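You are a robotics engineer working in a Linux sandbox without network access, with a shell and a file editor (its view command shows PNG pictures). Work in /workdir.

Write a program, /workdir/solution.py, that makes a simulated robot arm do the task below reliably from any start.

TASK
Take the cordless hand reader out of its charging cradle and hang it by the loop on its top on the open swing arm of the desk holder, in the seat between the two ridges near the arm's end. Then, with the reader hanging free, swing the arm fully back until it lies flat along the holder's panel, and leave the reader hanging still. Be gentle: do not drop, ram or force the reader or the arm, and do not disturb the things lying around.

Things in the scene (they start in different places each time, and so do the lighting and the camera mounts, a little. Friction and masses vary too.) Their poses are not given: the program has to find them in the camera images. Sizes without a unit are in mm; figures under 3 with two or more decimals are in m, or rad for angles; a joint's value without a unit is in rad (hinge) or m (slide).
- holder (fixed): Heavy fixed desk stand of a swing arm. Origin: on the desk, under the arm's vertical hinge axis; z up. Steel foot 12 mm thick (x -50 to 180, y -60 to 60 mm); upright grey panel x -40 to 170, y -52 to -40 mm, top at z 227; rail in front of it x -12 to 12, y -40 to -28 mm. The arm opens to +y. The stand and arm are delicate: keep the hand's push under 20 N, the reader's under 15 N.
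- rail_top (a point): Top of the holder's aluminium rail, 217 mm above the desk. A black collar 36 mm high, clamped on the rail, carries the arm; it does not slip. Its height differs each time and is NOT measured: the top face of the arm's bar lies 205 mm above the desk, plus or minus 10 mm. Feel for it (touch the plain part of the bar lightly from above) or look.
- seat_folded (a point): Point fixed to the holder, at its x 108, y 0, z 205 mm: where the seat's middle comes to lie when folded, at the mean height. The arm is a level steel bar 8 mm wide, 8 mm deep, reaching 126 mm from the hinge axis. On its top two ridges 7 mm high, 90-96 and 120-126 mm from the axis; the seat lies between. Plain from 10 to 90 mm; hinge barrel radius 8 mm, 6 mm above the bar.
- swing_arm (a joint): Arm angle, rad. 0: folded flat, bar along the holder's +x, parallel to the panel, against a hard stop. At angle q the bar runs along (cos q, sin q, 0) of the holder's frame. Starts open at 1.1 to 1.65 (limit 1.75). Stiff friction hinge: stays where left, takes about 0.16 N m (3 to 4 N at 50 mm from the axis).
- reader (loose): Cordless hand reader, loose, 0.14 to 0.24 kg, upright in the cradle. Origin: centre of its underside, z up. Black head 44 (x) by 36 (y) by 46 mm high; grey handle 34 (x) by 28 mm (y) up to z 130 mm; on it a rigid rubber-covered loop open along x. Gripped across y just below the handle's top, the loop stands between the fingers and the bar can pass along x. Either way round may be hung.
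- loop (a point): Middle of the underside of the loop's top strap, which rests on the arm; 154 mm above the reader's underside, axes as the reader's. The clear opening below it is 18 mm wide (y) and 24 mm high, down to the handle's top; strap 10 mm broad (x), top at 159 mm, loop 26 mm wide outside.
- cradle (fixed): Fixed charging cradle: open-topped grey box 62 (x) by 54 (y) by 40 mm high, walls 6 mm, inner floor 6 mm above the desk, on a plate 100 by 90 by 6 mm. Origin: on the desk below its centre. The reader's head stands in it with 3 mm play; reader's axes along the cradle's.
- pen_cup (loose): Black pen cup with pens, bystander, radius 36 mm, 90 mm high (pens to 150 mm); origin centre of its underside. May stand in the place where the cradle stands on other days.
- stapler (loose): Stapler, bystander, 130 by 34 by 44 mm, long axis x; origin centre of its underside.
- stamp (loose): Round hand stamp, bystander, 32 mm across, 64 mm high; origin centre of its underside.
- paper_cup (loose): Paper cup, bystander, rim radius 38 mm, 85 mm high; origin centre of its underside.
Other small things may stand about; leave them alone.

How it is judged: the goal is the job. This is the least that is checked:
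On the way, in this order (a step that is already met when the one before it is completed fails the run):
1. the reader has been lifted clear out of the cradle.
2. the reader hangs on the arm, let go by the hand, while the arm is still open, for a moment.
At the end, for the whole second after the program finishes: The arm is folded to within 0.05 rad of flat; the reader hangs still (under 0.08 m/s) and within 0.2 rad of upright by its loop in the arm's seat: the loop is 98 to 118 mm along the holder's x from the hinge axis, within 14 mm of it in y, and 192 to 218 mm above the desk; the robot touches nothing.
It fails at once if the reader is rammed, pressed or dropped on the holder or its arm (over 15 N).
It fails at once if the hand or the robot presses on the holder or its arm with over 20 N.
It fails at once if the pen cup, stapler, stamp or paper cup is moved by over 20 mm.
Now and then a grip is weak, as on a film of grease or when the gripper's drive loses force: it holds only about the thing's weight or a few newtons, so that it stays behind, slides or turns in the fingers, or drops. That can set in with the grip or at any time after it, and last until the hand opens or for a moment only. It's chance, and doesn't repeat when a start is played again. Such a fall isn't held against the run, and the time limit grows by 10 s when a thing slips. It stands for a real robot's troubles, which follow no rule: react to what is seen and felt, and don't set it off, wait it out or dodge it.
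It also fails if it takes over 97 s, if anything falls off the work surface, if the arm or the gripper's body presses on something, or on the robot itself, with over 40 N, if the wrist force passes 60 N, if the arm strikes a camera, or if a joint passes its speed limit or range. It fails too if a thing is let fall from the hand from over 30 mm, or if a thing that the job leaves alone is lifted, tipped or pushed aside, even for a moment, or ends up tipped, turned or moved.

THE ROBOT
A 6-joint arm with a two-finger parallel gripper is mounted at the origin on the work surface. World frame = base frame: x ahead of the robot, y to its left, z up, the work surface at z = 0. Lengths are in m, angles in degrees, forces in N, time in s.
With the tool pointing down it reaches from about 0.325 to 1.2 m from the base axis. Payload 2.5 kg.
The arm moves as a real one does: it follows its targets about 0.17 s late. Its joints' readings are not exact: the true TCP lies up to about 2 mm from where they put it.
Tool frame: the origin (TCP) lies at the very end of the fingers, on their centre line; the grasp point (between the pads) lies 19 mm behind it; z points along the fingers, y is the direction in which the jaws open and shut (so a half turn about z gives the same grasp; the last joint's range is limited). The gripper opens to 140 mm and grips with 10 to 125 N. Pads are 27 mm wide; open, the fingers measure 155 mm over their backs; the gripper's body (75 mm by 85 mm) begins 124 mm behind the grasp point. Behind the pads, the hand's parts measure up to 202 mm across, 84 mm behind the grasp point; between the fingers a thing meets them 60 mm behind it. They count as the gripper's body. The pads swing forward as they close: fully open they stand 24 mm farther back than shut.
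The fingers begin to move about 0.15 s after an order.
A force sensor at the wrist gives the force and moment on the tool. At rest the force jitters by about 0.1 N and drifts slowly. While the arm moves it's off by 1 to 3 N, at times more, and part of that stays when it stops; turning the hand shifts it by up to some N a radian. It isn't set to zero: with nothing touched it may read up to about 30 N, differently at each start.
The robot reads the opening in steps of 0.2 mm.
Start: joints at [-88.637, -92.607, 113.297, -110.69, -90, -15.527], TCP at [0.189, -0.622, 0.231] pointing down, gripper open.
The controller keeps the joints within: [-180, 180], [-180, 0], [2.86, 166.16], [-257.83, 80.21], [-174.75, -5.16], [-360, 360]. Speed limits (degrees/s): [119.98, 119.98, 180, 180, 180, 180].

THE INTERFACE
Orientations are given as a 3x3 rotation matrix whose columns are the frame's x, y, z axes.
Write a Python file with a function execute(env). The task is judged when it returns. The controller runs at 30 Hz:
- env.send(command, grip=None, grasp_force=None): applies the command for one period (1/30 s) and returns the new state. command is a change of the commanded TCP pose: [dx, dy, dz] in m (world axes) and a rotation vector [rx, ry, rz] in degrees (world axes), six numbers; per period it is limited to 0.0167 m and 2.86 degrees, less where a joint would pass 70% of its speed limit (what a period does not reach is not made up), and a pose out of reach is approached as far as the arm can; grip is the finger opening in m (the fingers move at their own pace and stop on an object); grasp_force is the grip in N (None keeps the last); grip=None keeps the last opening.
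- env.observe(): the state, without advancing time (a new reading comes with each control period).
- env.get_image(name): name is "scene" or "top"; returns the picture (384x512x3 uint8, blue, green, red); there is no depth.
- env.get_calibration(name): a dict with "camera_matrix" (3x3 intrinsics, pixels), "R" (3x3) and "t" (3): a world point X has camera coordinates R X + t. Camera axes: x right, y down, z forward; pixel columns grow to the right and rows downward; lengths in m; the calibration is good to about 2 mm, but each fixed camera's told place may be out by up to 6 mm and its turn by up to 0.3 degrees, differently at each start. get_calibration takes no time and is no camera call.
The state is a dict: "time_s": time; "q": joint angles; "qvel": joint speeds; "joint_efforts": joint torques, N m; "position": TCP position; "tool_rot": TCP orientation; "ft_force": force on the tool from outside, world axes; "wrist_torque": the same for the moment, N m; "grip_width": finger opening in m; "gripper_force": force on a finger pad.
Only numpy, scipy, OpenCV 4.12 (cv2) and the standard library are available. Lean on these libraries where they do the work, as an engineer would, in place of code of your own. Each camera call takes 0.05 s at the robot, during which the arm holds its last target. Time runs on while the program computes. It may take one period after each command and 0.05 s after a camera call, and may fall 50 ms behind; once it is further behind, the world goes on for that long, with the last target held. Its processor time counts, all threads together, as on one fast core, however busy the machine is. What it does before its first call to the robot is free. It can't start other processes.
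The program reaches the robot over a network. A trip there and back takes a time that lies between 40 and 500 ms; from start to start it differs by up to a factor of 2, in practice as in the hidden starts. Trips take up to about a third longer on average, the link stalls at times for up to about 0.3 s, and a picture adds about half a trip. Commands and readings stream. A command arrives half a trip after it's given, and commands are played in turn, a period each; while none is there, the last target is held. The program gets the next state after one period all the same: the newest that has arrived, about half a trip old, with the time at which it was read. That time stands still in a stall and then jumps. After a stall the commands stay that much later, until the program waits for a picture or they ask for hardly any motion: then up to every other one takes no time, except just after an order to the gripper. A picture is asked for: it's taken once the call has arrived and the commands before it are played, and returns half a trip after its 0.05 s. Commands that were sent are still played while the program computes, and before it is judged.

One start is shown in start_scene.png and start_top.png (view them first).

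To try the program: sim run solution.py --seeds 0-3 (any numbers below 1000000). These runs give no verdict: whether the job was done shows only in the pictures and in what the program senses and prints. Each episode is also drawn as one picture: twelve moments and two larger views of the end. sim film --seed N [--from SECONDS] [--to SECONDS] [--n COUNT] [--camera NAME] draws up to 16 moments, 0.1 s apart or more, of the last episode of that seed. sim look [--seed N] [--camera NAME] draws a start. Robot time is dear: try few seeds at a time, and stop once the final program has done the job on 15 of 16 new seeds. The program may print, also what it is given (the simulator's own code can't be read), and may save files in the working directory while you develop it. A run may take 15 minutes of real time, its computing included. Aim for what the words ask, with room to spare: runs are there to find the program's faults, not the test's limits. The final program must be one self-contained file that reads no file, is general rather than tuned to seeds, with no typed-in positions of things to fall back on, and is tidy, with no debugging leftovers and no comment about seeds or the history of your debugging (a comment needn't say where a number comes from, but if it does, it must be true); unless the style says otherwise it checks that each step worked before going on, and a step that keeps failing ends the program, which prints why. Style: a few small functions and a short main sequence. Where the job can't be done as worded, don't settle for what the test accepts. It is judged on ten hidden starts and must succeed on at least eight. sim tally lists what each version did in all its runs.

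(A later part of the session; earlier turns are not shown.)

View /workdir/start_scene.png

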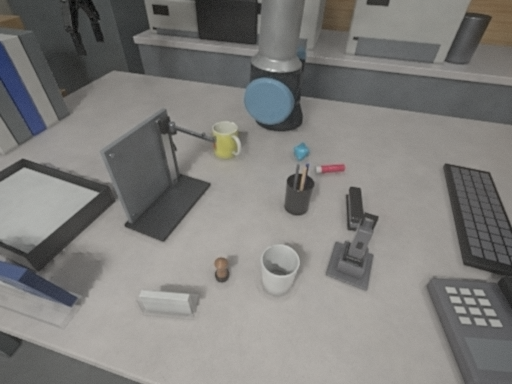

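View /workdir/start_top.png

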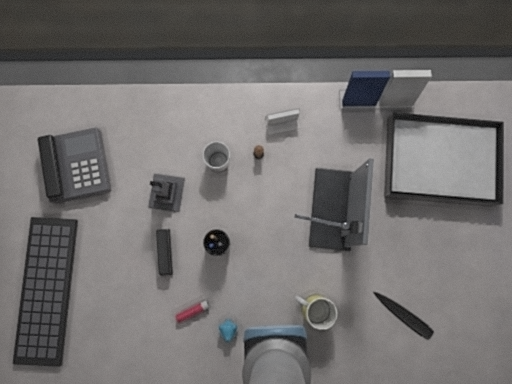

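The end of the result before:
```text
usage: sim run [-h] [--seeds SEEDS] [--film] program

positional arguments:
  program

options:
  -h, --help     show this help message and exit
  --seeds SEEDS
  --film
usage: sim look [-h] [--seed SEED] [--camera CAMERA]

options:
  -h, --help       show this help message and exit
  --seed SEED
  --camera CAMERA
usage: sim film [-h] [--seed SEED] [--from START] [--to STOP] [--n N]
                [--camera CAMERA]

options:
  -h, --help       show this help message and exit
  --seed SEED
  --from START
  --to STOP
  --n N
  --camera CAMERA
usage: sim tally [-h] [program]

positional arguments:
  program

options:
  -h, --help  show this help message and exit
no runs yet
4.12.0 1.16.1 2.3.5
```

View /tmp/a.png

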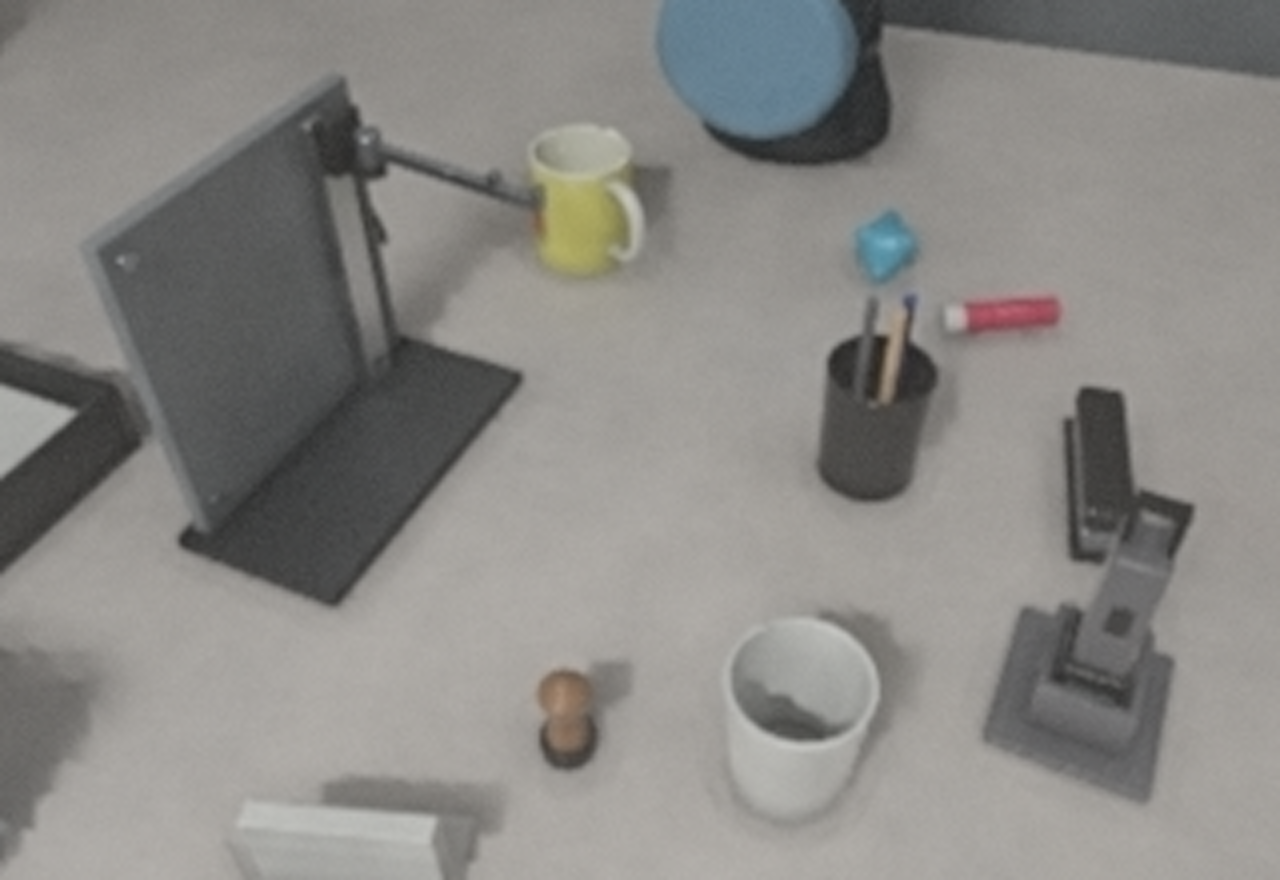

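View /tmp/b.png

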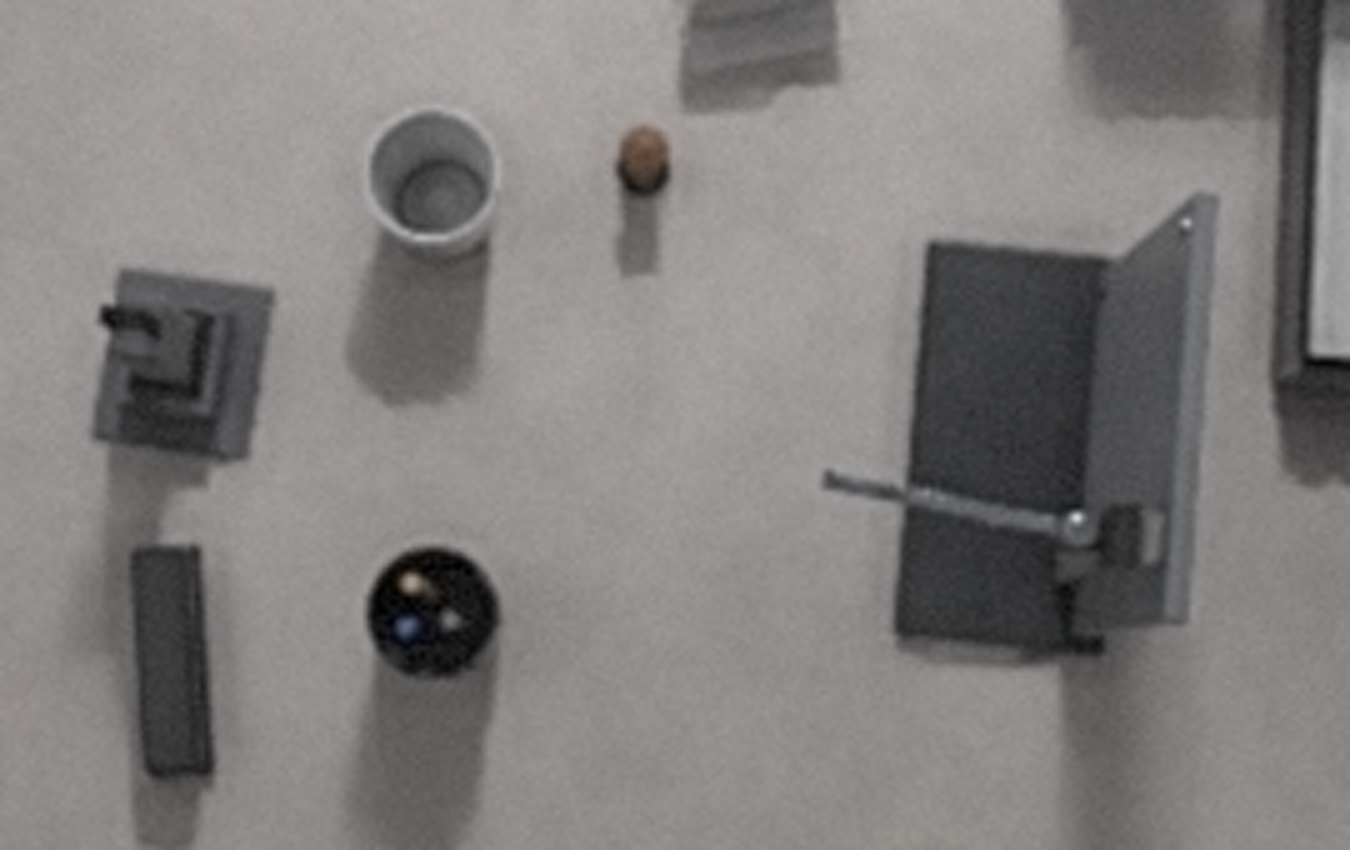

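```bash
cd /workdir; mkdir -p dev data; cat > dev/cap.py <<'E'
import numpy as np, pickle, time, os
def execute(env):
    s=env.observe()
    d={'s':s}
    for n in('scene','top'):
        d[n]=[env.get_image(n) for i in range(3)]
        d['c'+n]=env.get_calibration(n)
    print(s); print(d['cscene'],d['ctop']); print(env.observe()['time_s'])
    k=len(os.listdir('/workdir/data'))
    pickle.dump(d,open('/workdir/data/cap_%d.pkl'%int(time.time()*1000),'wb'))
E
time sim run dev/cap.py --seeds 0; time sim look --seed 1; ls pics data
```

```text
seed 0: ran (2.28 s)
  peaks (forces smoothed over 0.04 s; joint_speed as a share of its limit): {'wrist_N': 0.03, 'joint_speed': 0.0}
  printed:
    {'time_s': 0.0, 'q': array([ -88.63776241,  -92.60781887,  113.29894525, -110.68925256,
            -90.00025398,  -15.53025639]), 'qvel': array([ 0.04060444, -0.03366346, -0.08045239, -0.0479574 , -0.09548285,
            0.00534561]), 'joint_efforts': array([ 1.50039933e-02, -4.01090375e+01, -4.47074011e+01, -4.28259866e+00,
           -1.37828549e-02,  8.51995974e-03]), 'position': array([ 0.18883765, -0.62195342,  0.23119383]), 'tool_rot': array([[ 2.90576844e-01, -9.56851659e-01, -5.20898496e-06],
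           [-9.56851659e-01, -2.90576844e-01,  3.25896445e-05],
           [-3.26970658e-05, -4.48557016e-06, -9.99999999e-01]]), 'ft_force': array([  3.8981582 ,   7.57618475, -12.69546265]), 'wrist_torque': array([ 0.25717565, -0.01304929,  0.07200666]), 'gripper_force': 0.0, 'grip_width': 0.13991900000000002}
    {'camera_matrix': array([[284.89816341,   0.        , 253.14141584],
           [  0.        , 284.89816341, 192.06975277],
           [  0.        ,   0.        ,   1.        ]]), 'R': array([[-0.30254683,  0.953106  ,  0.00737338],
           [ 0.63641661,  0.20776602, -0.74283725],
           [-0.70953458, -0.22005051, -0.66943144]]), 't': array([ 0.12827422, -0.27571359,  1.14880518])} {'camera_matrix': array([[453.36979902,   0.        , 258.39142778],
           [  0.        , 453.36979902, 194.57758437],
           [  0.        ,   0.        ,   1.        ]]), 'R': array([[-0.00731727, -0.99997156,  0.00182943],
           [-0.9884364 ,  0.00695573, -0.15147642],
           [ 0.15145939, -0.00291667, -0.98845918]]), 't': array([0.03761592, 0.6046092 , 1.19490799])}
    0.95
1 run
picture: /workdir/pics/look_1.png
data:
cap_1799222091744.pkl

pics:
look_1.png

real	0m3.448s
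user	0m0.025s
sys	0m0.007s

real	0m1.497s
user	0m0.024s
sys	0m0.008s
```

```bash
cd /workdir; sim run dev/cap.py --seeds 1-15 | grep -E "^seed|^    [0-9]"; ls data; sim tally; python3 -c "
import pickle,glob,cv2,numpy as np
D=[pickle.load(open(f,'rb')) for f in sorted(glob.glob('data/cap*'))]
for n in('top','scene'):
  cv2.imwrite('/tmp/%s.png'%n,np.vstack([np.hstack([D[4*i+j][n][0] for j in range(4)]) for i in range(4)]))
for d in D: print([np.round(-d[c]['R'].T@d[c]['t'],3) for c in('ctop','cscene')],d['ctop']['camera_matrix'][0,0],d['cscene']['camera_matrix'][0,0])
"
```

View /tmp/top.png

View /tmp/scene.png

View /workdir/pics/look_1.png

```text
seed 1: ran (2.29 s)
    0.95
seed 2: ran (2.47 s)
    1.125
seed 3: ran (2.16 s)
    0.825
seed 4: ran (2.26 s)
    0.9083
seed 5: ran (2.5 s)
    1.1667
seed 6: ran (2.28 s)
    0.9417
seed 7: ran (2.54 s)
    1.1917
seed 8: ran (2.21 s)
    0.8667
seed 9: ran (2.52 s)
    1.1667
seed 10: ran (2.18 s)
    0.85
seed 11: ran (2.19 s)
    0.8667
seed 12: ran (2.55 s)
    1.2
seed 13: ran (2.23 s)
    0.9
seed 14: ran (2.51 s)
    1.1083
seed 15: ran (2.19 s)
    0.8583
cap_1799222091744.pkl
cap_1799222105756.pkl
cap_1799222106022.pkl
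cap_1799222106278.pkl
cap_1799222106303.pkl
cap_1799222110323.pkl
cap_1799222110611.pkl
cap_1799222110635.pkl
cap_1799222110903.pkl
cap_1799222114714.pkl
cap_1799222114734.pkl
cap_1799222115052.pkl
cap_1799222115582.pkl
cap_1799222118619.pkl
cap_1799222118637.pkl
cap_1799222119102.pkl
version 1, dev/cap.py: 16 runs, on seeds 0-15; peak wrist force 0 N, highest fall 0 mm, largest shift of a thing to be left alone 0 mm
The program as it stands hasn't run.
[array([0.417, 0.037, 1.273]), array([1.029, 0.188, 0.563])] 453.36979901644526 284.89816340830225
[array([0.399, 0.047, 1.294]), array([1.032, 0.166, 0.525])] 453.36979901644526 284.89816340830225
[array([0.4  , 0.034, 1.297]), array([1.045, 0.204, 0.55 ])] 453.36979901644526 284.89816340830225
[array([0.424, 0.048, 1.3  ]), array([1.048, 0.179, 0.55 ])] 453.36979901644526 284.89816340830225
[array([0.411, 0.064, 1.299]), array([1.049, 0.194, 0.549])] 453.36979901644526 284.89816340830225
[array([0.409, 0.059, 1.285]), array([1.036, 0.176, 0.549])] 453.36979901644526 284.89816340830225
[array([0.437, 0.033, 1.287]), array([1.031, 0.182, 0.556])] 453.36979901644526 284.89816340830225
[array([0.431, 0.056, 1.29 ]), array([1.063, 0.187, 0.524])] 453.36979901644526 284.89816340830225
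[array([0.396, 0.038, 1.278]), array([1.024, 0.171, 0.524])] 453.36979901644526 284.89816340830225
[array([0.436, 0.038, 1.304]), array([1.033, 0.193, 0.547])] 453.36979901644526 284.89816340830225
[array([0.406, 0.039, 1.304]), array([1.024, 0.204, 0.548])] 453.36979901644526 284.89816340830225
[array([0.41 , 0.047, 1.298]), array([1.037, 0.195, 0.536])] 453.36979901644526 284.89816340830225
[array([0.419, 0.054, 1.287]), array([1.036, 0.194, 0.559])] 453.36979901644526 284.89816340830225
[array([0.434, 0.045, 1.3  ]), array([1.054, 0.189, 0.553])] 453.36979901644526 284.89816340830225
[array([0.431, 0.047, 1.291]), array([1.048, 0.178, 0.542])] 453.36979901644526 284.89816340830225
[array([0.407, 0.051, 1.299]), array([1.031, 0.163, 0.535])] 453.36979901644526 284.89816340830225
```

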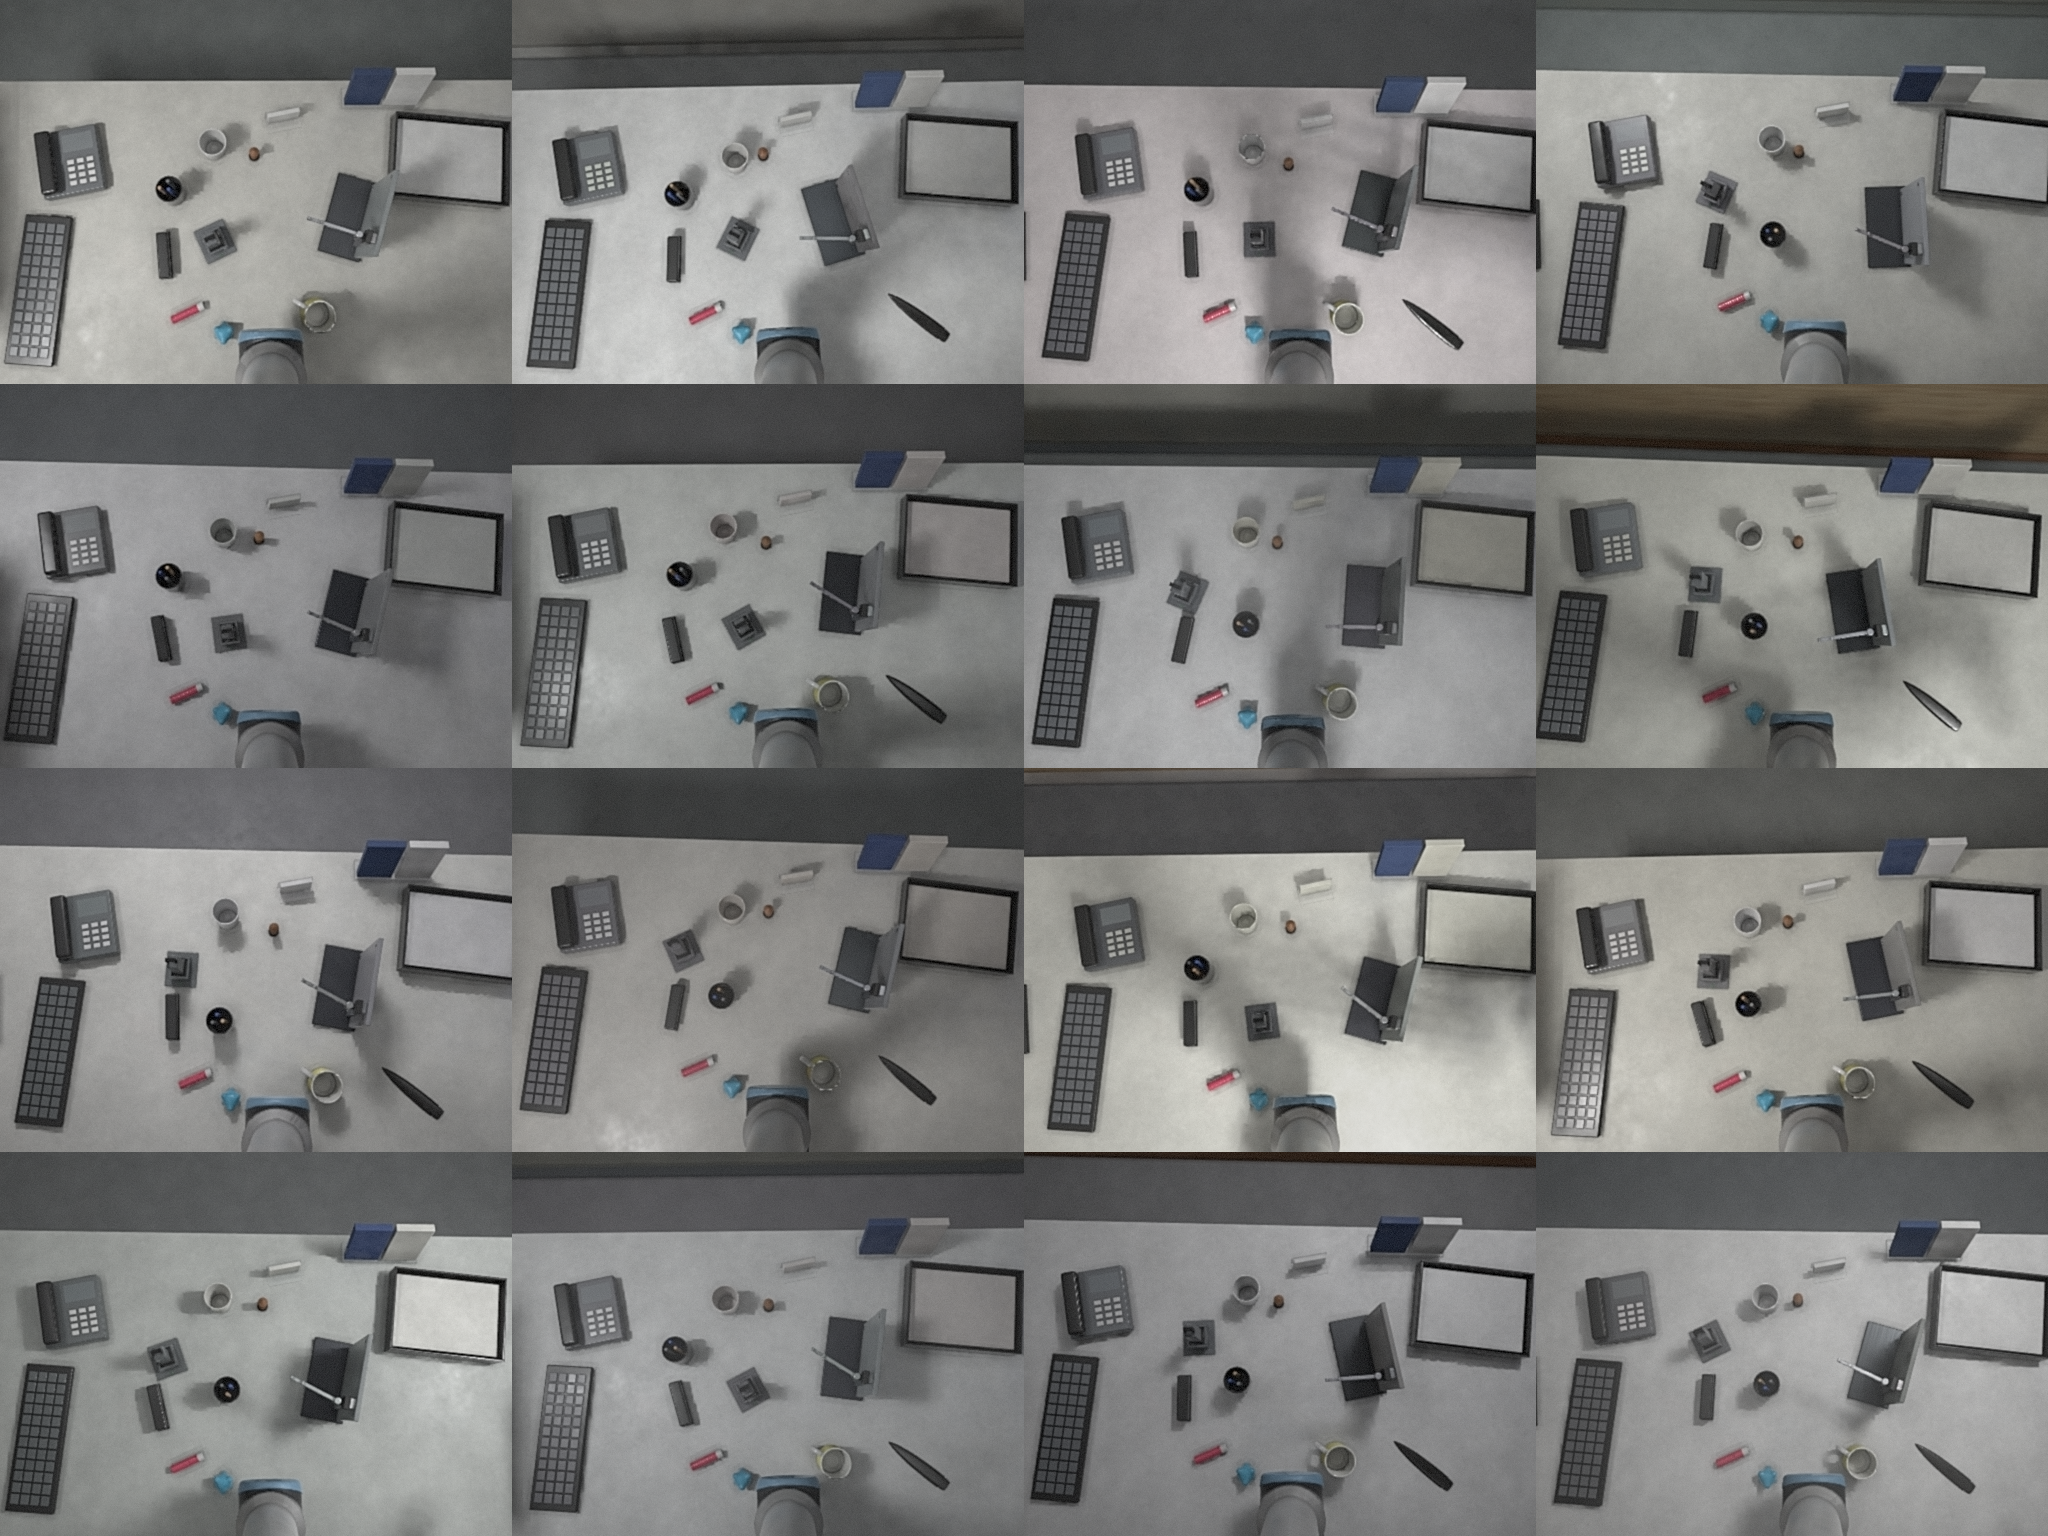

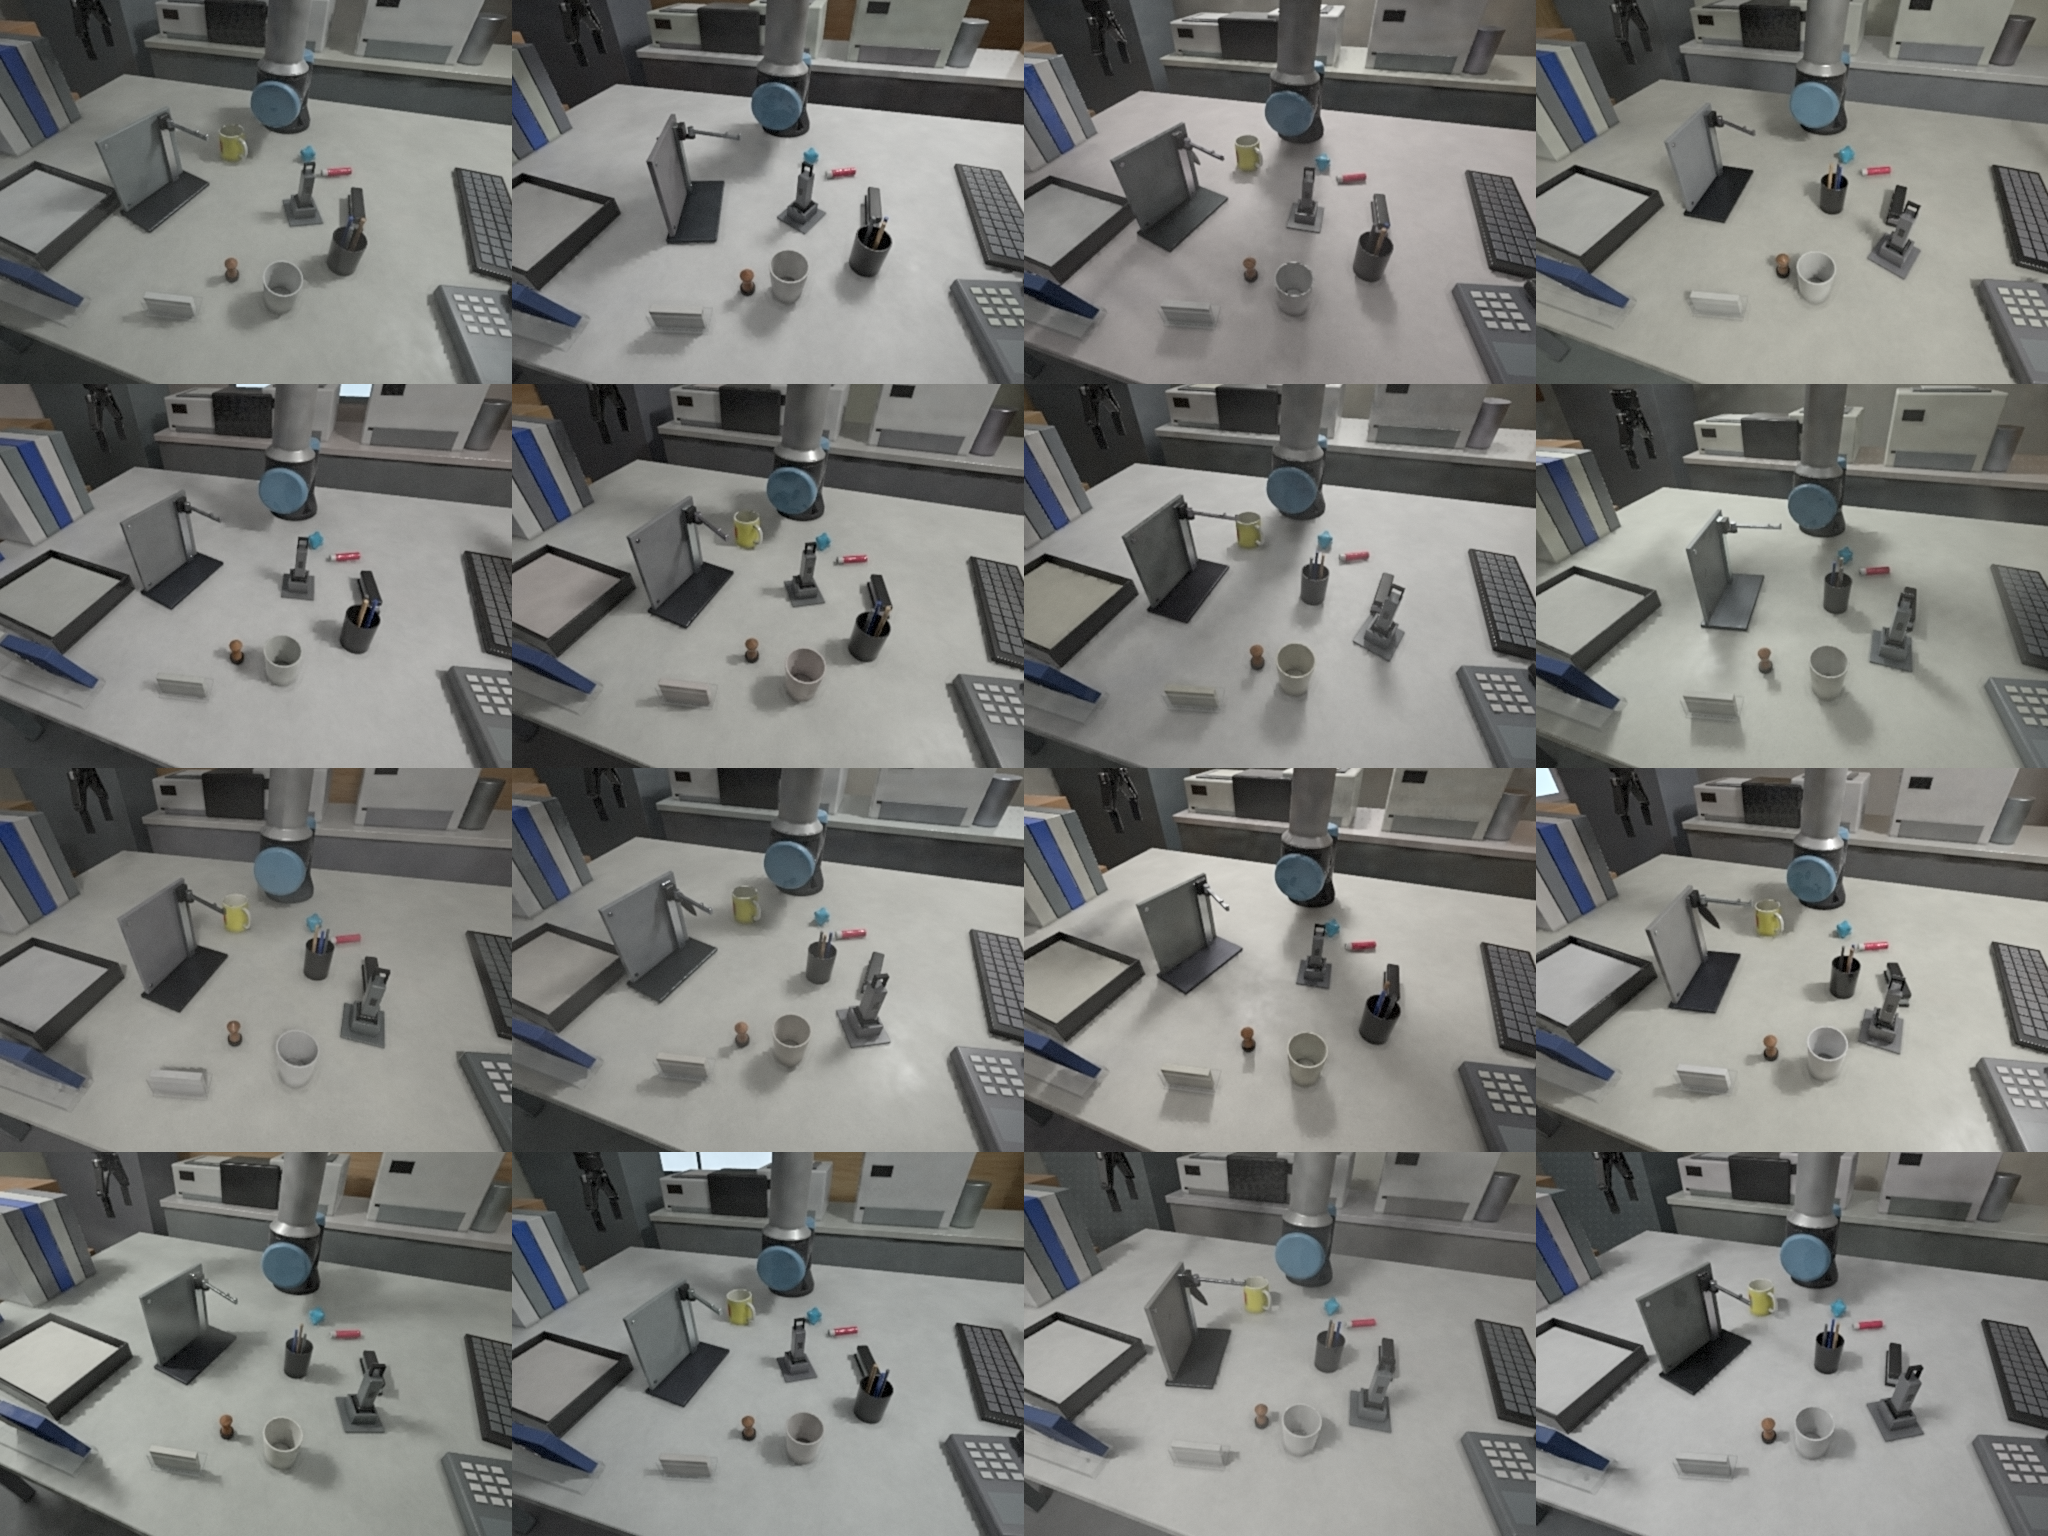

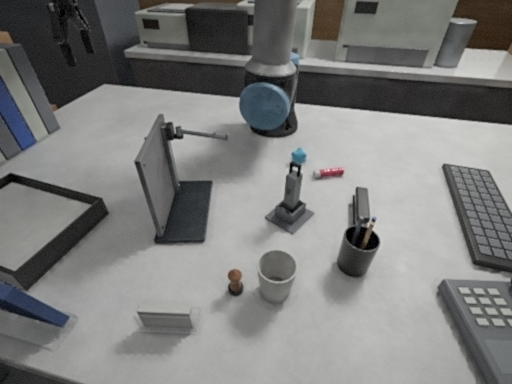

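```bash
cd /workdir; sim look --seed 1 --camera foo; python3 -c "
import pickle,glob,cv2,numpy as np
D=[pickle.load(open(f,'rb')) for f in sorted(glob.glob('data/cap*'))]
def cr(d,n,P,r,k):
    c=d['c'+n];p=c['camera_matrix']@(c['R']@P+c['t']);p=(p[:2]/p[2]).astype(int)
    im=np.mean(d[n],0)[p[1]-r:p[1]+r,p[0]-r:p[0]+r]
    return cv2.resize(np.clip(im*1.4,0,255).astype('uint8'),(k,k),interpolation=cv2.INTER_CUBIC)
rows=[]
for n in('scene','top'):
  rows.append(np.hstack([cr(D[i],n,np.array([.5,-.17,.15]),72,640) for i in(1,5,7)]))
rows.append(np.hstack([cr(D[i],'scene',np.array(p),50,640) for i,p in((1,[.46,.15,.08]),(5,[.46,.15,.08]),(7,[.6,.29,.08]))]))
cv2.imwrite('/tmp/a.png',np.vstack(rows))
print(np.std(D[1]['top'][0].astype(float)-D[1]['top'][1])/1.41,np.std(D[1]['scene'][0].astype(float)-D[1]['scene'][1])/1.41)
"
```

View /tmp/a.png

```text
2.2857030552742597 1.8321965243554965
refused: cameras: scene, top
```

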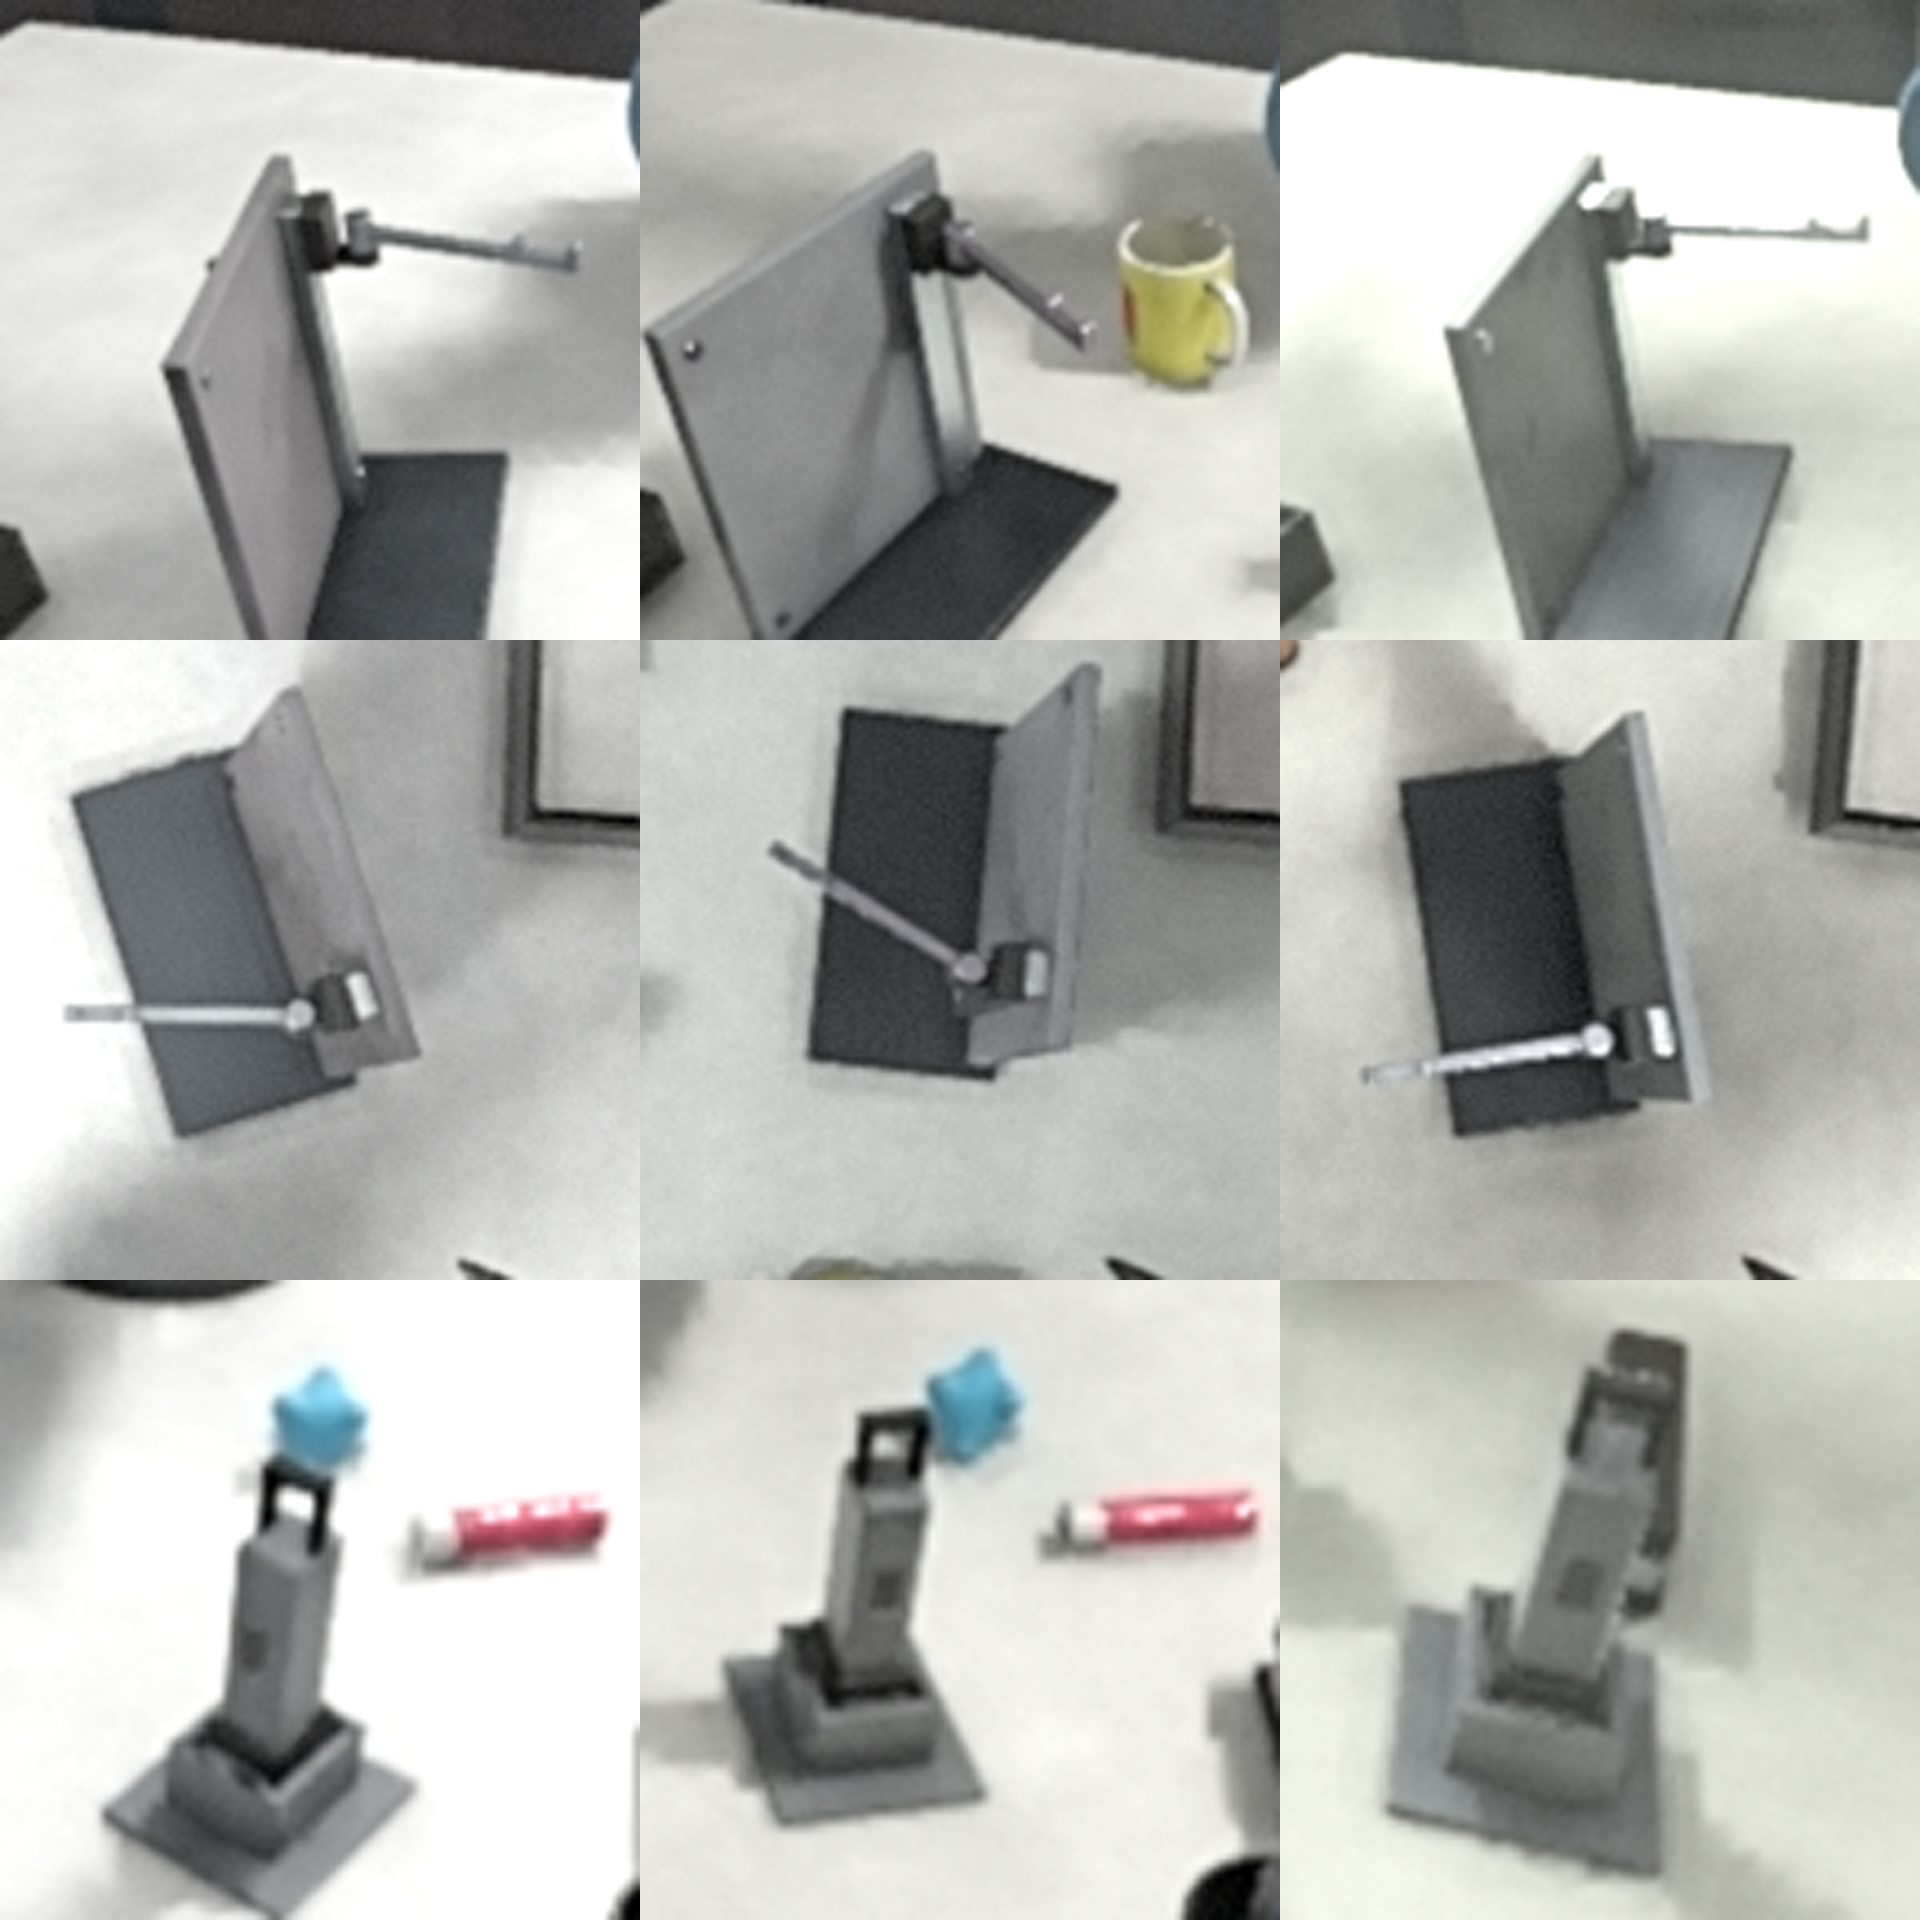

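```bash
cd /workdir; cat > dev/vis.py <<'E'
import itertools

import cv2
import numpy as np
from scipy.ndimage import map_coordinates
from scipy.optimize import least_squares
from scipy.spatial.transform import Rotation

cv2.setNumThreads(1)
MM = 1e-3
UP = np.array([0.0, 0.0, 1.0])


def turn(angle):
    """Rotation matrix about the vertical."""
    c, s = np.cos(angle), np.sin(angle)
    return np.array([[c, -s, 0], [s, c, 0], [0, 0, 1.0]])


class Shape:
    """Boxes (x0, x1, y0, y1, z0, z1 in mm) and points along their edges; covers only hide."""

    def __init__(self, boxes, step, covers=()):
        self.boxes = np.array([*boxes, *covers], float).reshape(-1, 3, 2) * MM
        points, directions = [], []
        for box, axis in itertools.product(self.boxes[:len(boxes)], range(3)):
            count = int(np.ptp(box[axis]) / (step * MM))
            spans = list(box)
            spans[axis] = np.linspace(*box[axis], 2 * count + 1)[1::2]
            points += itertools.product(*spans)
            directions += [np.eye(3)[axis]] * (4 * count)
        self.points, self.directions = np.array(points), np.array(directions)

    def edges_seen_from(self, eye):
        ray = (eye - self.points)[:, None, :, None]
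        inner = self.boxes + np.array([0.1, -0.1]) * MM
        t = (inner - self.points[:, None, :, None]) / (ray + 1e-12)
        enter, leave = t.min(3).max(2), t.max(3).min(2)
        seen = ~((enter < leave) & (leave > 0)).any(1)
        return self.points[seen], self.directions[seen]


HOLDER = Shape([(-50, 180, -60, 60, 0, 12), (-40, 170, -52, -40, 12, 227)], 10,
               [(-12, 12, -40, -28, 0, 217), (-18, 18, -40, 10, 170, 225)])
BAR = Shape([(12, 126, -4, 4, -8, 0)], 5, [(90, 96, -4, 4, -1, 7), (120, 126, -4, 4, -1, 7)])
READER_BOXES = [(-22, 22, -18, 18, 0, 46), (-17, 17, -14, 14, 46, 130), (-5, 5, -13, -9, 130, 159),
                (-5, 5, 9, 13, 130, 159), (-5, 5, -13, 13, 154, 159)]
CRADLE = Shape([(-50, 50, -45, 45, 0, 6), (-31, 31, -27, 27, 6, 40)]
               + [np.add(b, (0, 0, 0, 0, 6, 6)) for b in READER_BOXES], 6)


class Camera:
    def __init__(self, calibration):
        self.K, self.told_R = np.array(calibration["camera_matrix"]), np.array(calibration["R"])
        self.told_eye = -self.told_R.T @ np.array(calibration["t"])
        self.correct(np.zeros(6))

    def correct(self, error):
        self.eye = self.told_eye + error[:3]
        self.R = self.told_R @ cv2.Rodrigues(np.array(error[3:]))[0]

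    def project(self, points):
        p = (points - self.eye) @ (self.K @ self.R).T
        return p[..., :2] / p[..., 2:]

    def take(self, pictures):
        self.grey = np.log(np.mean(pictures, axis=(0, 3), dtype=np.float32) + 25)

    def match(self, shape, pose, reach):
        """Pair the shape's visible edge points with the picture's edges within reach pixels."""
        R, origin = pose
        points, directions = shape.edges_seen_from(R.T @ (self.eye - origin))
        pixels = self.project(points @ R.T + origin)
        along = self.project((points + MM * directions) @ R.T + origin) - pixels
        along /= np.linalg.norm(along, axis=1, keepdims=True)
        normals = along[:, ::-1] * (1, -1)
        offsets = np.arange(-reach - 1, reach + 1.01, 0.25)
        grid = (pixels[:, None, None] + offsets[:, None, None] * normals[:, None, None]
                + np.array([-1.0, 0, 1])[:, None] * along[:, None, None]).astype(np.float32)
        flat = grid.reshape(len(grid), -1, 2)
        profile = cv2.remap(self.grey, flat, None, cv2.INTER_CUBIC, borderMode=cv2.BORDER_REPLICATE)
        profile = profile.reshape(grid.shape[:3]).mean(2)
        slope = np.abs(profile[:, 4:] - profile[:, :-4])
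        a, b, c = slope[:, :-2], slope[:, 1:-1], slope[:, 2:]
        offsets = offsets[3:-3] + 0.125 * (a - c) / np.minimum(a - 2 * b + c, -1e-6)
        merit = ((b >= a) & (b > c)) * np.sqrt(b) * np.exp(-np.minimum((offsets / reach) ** 2, 9))
        best = np.arange(len(points)), merit.argmax(1)
        weights = np.clip((b[best] - 0.015) / 0.06, 0, 1) * (merit[best] > 0)
        return points, pixels + offsets[best][:, None] * normals, normals, weights

    def misfit(self, match, pose):
        points, pixels, normals, _ = match
        return ((self.project(points @ pose[0].T + pose[1]) - pixels) * normals).sum(1)

    def support(self, shape, pose, tolerance=1.0):
        match = self.match(shape, pose, 2)
        return np.mean(match[3] * np.exp(-(self.misfit(match, pose) / tolerance) ** 2))


def flat_pose(p, z=0.0):
    return turn(p[2]), np.array([p[0], p[1], z])


def footprints(camera, half_x, half_y, z, count, cell=0.003):
    """Likely (x, y, yaw) of a dark rectangle lying at height z."""
    n, found = 400, []
    nx, ny = round(half_x / cell), round(half_y / cell)
    axis = camera.R[2]
    middle = camera.eye + axis * (z - camera.eye[2]) / axis[2]
    for yaw in np.radians(np.arange(0, 180, 5)):
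        step = turn(yaw)[:, :2] * cell
        corner = middle - step @ (n / 2, n / 2)
        H = camera.K @ camera.R @ np.column_stack([step, corner - camera.eye])
        plan = cv2.warpPerspective(camera.grey, H, (n, n), flags=cv2.INTER_LINEAR | cv2.WARP_INVERSE_MAP,
                                   borderMode=cv2.BORDER_REPLICATE)
        gx = cv2.blur(np.clip(cv2.Sobel(plan, -1, 1, 0, ksize=5) / 8, -1, 1), (1, 2 * ny + 1))
        gy = cv2.blur(np.clip(cv2.Sobel(plan, -1, 0, 1, ksize=5) / 8, -1, 1), (2 * nx + 1, 1))
        ends = np.maximum(np.roll(gx, -nx, 1), 0) * np.maximum(-np.roll(gx, nx, 1), 0)
        for sign in (1, -1):
            score = ends * np.maximum(sign * np.roll(gy, -sign * ny, 0), 0)
            for _ in range(3):
                _, value, _, at = cv2.minMaxLoc(score)
                cv2.circle(score, at, 10, 0, -1)
                found.append((value, *(corner + step @ at)[:2], yaw + (sign < 0) * np.pi))
    kept = []
    for _, *p in sorted(found, reverse=True):
        if all(np.hypot(p[0] - k[0], p[1] - k[1]) > 0.02 or np.cos(p[2] - k[2]) < 0.96 for k in kept):
            kept.append(p)
        if len(kept) == count:
            break
    return np.array(kept)


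def fit(cameras, place, start, prior, reaches):
    """Fit parameters to the pictures' edges; place(p) gives [(shape, pose)], prior(p) more residuals."""
    p = np.array(start, float)
    for reach in reaches:
        matches = [[camera.match(shape, pose, reach) for camera in cameras] for shape, pose in place(p)]

        def residuals(p):
            rows = [prior(p)]
            for (_, pose), found in zip(place(p), matches):
                for camera, match in zip(cameras, found):
                    miss = camera.misfit(match, pose) / (0.25 * reach)
                    rows.append(0.5 * match[3] * miss / (1 + miss ** 2) ** 0.35)
            return np.concatenate(rows)

        p = least_squares(residuals, p, method="lm", ftol=1e-3, max_nfev=6 * (len(p) + 1)).x
    place(p)
    return p


def find(cameras, shape, guesses, least):
    best = []
    for guess in guesses:
        fits = [fit([c], lambda p: [(shape, flat_pose(p))], guess, lambda p: (p - guess) / (0.01, 0.01, 0.05), (5, 3, 2)) for c in cameras]
        best.append((np.mean([c.support(shape, flat_pose(p)) for c, p in zip(cameras, fits)]), fits))
    best.sort(key=lambda b: -b[0])
    print([round(b[0], 2) for b in best], np.round((best[0][1][0]-best[0][1][1])*1000,1),end=' ')
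    return np.mean(best[0][1], 0)
E
cat > dev/t1.py <<'E'
import sys,pickle,glob,time;sys.path.insert(0,'dev')
from vis import *
D=[pickle.load(open(f,'rb')) for f in sorted(glob.glob('data/cap*'))]
for i,d in enumerate(D):
    t=time.process_time()
    cams=[Camera(d['c'+n]) for n in('top','scene')]
    for c,n in zip(cams,('top','scene')): c.take(d[n][:2])
    g=footprints(cams[0],.115,.05,.012,5)
    for k in g: k[:2]-=(turn(k[2])@(.065,.01,0))[:2]
    h=find(cams,HOLDER,g,0)
    g=footprints(cams[0],.05,.045,.006,8)
    c=find(cams,CRADLE,g,0)
    print('\n',i,h.round(3),c.round(3),time.process_time()-t)
c=cams[1]
for px in [(70,115),(30,140),(0,160)]:
    r=c.R.T@np.linalg.inv(c.K)@[*px,1];print(c.eye-r*c.eye[2]/r[2])
E
OMP_NUM_THREADS=1 python3 dev/t1.py | sed 's/np.float64//g'
```

```text
[(0.75), (0.31), (0.27), (0.22), (0.16)] [ 11.1   5.9 -16.4] [(0.71), (0.71), (0.49), (0.47), (0.37), (0.37), (0.3), (0.3)] [12.5  2.7  5.8] 
 0 [ 0.479 -0.203  5.997] [0.475 0.154 0.431] 0.5384862699999999
[(0.69), (0.34), (0.26), (0.24), (0.23)] [-10.6   7.3 -15.2] [(0.67), (0.67), (0.44), (0.37), (0.37), (0.37), (0.36), (0.27)] [-8.4  7.5 -5.3] 
 1 [ 0.472 -0.148  0.272] [0.49  0.139 5.831] 0.5067277799999998
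[(0.73), (0.38), (0.29), (0.27), (0.23)] [ -0.2   3.9 -28. ] [(0.77), (0.77), (0.44), (0.36), (0.35), (0.33), (0.27), (0.25)] [  2.7  -0.3 -21. ] 
 2 [ 0.502 -0.185  6.027] [0.483 0.12  3.192] 0.5022579300000001
[(0.67), (0.41), (0.4), (0.32), (0.29)] [-6.1 -8.1 -9.8] [(0.73), (0.7), (0.42), (0.38), (0.38), (0.35), (0.29), (0.24)] [ -3.3  -3.5 -11.4] 
 3 [ 0.44  -0.204  0.053] [0.592 0.288 5.895] 0.51635002
[(0.63), (0.38), (0.35), (0.31), (0.21)] [ 1.2 -5.   1.5] [(0.73), (0.73), (0.43), (0.42), (0.41), (0.38), (0.37), (0.35)] [ 1.2 -3.8  6.8] 
 4 [ 0.457 -0.196  6.033] [0.458 0.116 0.16 ] 0.524676199
[(0.68), (0.39), (0.31), (0.29), (0.27)] [ -1.6   4.4 -29.5] [(0.73), (0.73), (0.58), (0.55), (0.44), (0.41), (0.37), (0.36)] [-3.   1.6  6.9] 
 5 [ 0.494 -0.165  6.158] [0.466 0.112 0.491] 0.54518529
[(0.75), (0.35), (0.28), (0.26), (0.14)] [-8.8 -2.5  3.2] [(0.72), (0.72), (0.43), (0.41), (0.41), (0.39), (0.39), (0.36)] [-4.  -3.9 -9.4] 
 6 [ 0.477 -0.197  6.206] [0.571 0.303 5.898] 0.5472960599999994
[(0.75), (0.35), (0.34), (0.3), (0.27)] [-3.7 -6.   1. ] [(0.68), (0.68), (0.43), (0.42), (0.37), (0.36), (0.35), (0.35)] [-5.9 -2.3 -3.4] 
 7 [ 0.458 -0.151  0.167] [0.586 0.279 3.121] 0.5491941099999993
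[(0.67), (0.36), (0.29), (0.28), (0.23)] [-1.4 -4.1  0.4] [(0.71), (0.71), (0.42), (0.36), (0.36), (0.34), (0.29), (0.28)] [-1.5 -4.2 16.4] 
 8 [ 0.48  -0.157  6.116] [ 0.584  0.28  -0.033] 0.5053420499999994
[(0.74), (0.36), (0.28), (0.25), (0.14)] [ -0.3  -2.9 -25. ] [(0.67), (0.67), (0.46), (0.4), (0.37), (0.36), (0.34), (0.28)] [-0.5 -3.9  4.7] 
 9 [ 0.506 -0.204  6.082] [0.612 0.284 3.594] 0.4779887599999997
[(0.68), (0.38), (0.31), (0.31), (0.29)] [ -3.4   3.  -40. ] [(0.76), (0.76), (0.47), (0.39), (0.37), (0.31), (0.29), (0.27)] [ -6.6   2.  -16. ] 
 10 [ 0.436 -0.188  6.019] [0.441 0.116 0.121] 0.4853808190000004
[(0.67), (0.34), (0.28), (0.27), (0.25)] [ 1.1 -3.1 20.3] [(0.69), (0.69), (0.41), (0.41), (0.37), (0.37), (0.37), (0.36)] [ 9.8 -0.2  4.1] 
 11 [ 0.506 -0.195  0.147] [0.597 0.275 6.219] 0.5359745
[(0.68), (0.4), (0.36), (0.36), (0.35)] [ -2.6   0.2 -46.2] [(0.69), (0.69), (0.48), (0.43), (0.41), (0.39), (0.38), (0.37)] [-5.   2.2  5.7] 
 12 [ 0.452 -0.15   6.108] [0.574 0.294 3.484] 0.5270601900000003
[(0.68), (0.37), (0.32), (0.27), (0.27)] [2.4 0.5 6.7] [(0.72), (0.72), (0.54), (0.46), (0.37), (0.35), (0.35), (0.31)] [ 3.7 -0.4 32.1] 
 13 [ 0.503 -0.158  6.131] [0.48  0.113 3.624] 0.5117715299999999
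[(0.78), (0.4), (0.3), (0.3), (0.28)] [-3.4 -1.2 -5.2] [(0.67), (0.67), (0.46), (0.43), (0.39), (0.37), (0.36), (0.34)] [-3.5  2.   2.5] 
 14 [ 0.496 -0.19   0.218] [0.606 0.276 0.063] 0.5136339300000001
[(0.68), (0.41), (0.33), (0.29), (0.27)] [-4.  -4.3 -3.9] [(0.68), (0.68), (0.45), (0.39), (0.36), (0.36), (0.28), (0.25)] [-3.1  4.9 -7.2] 
 15 [ 0.487 -0.158  6.007] [0.61  0.304 0.487] 0.5008889300000003
[ 0.17848895 -0.81888107  0.        ]
[ 0.38123278 -0.81047741  0.        ]
[ 0.50714407 -0.79928808  0.        ]
```

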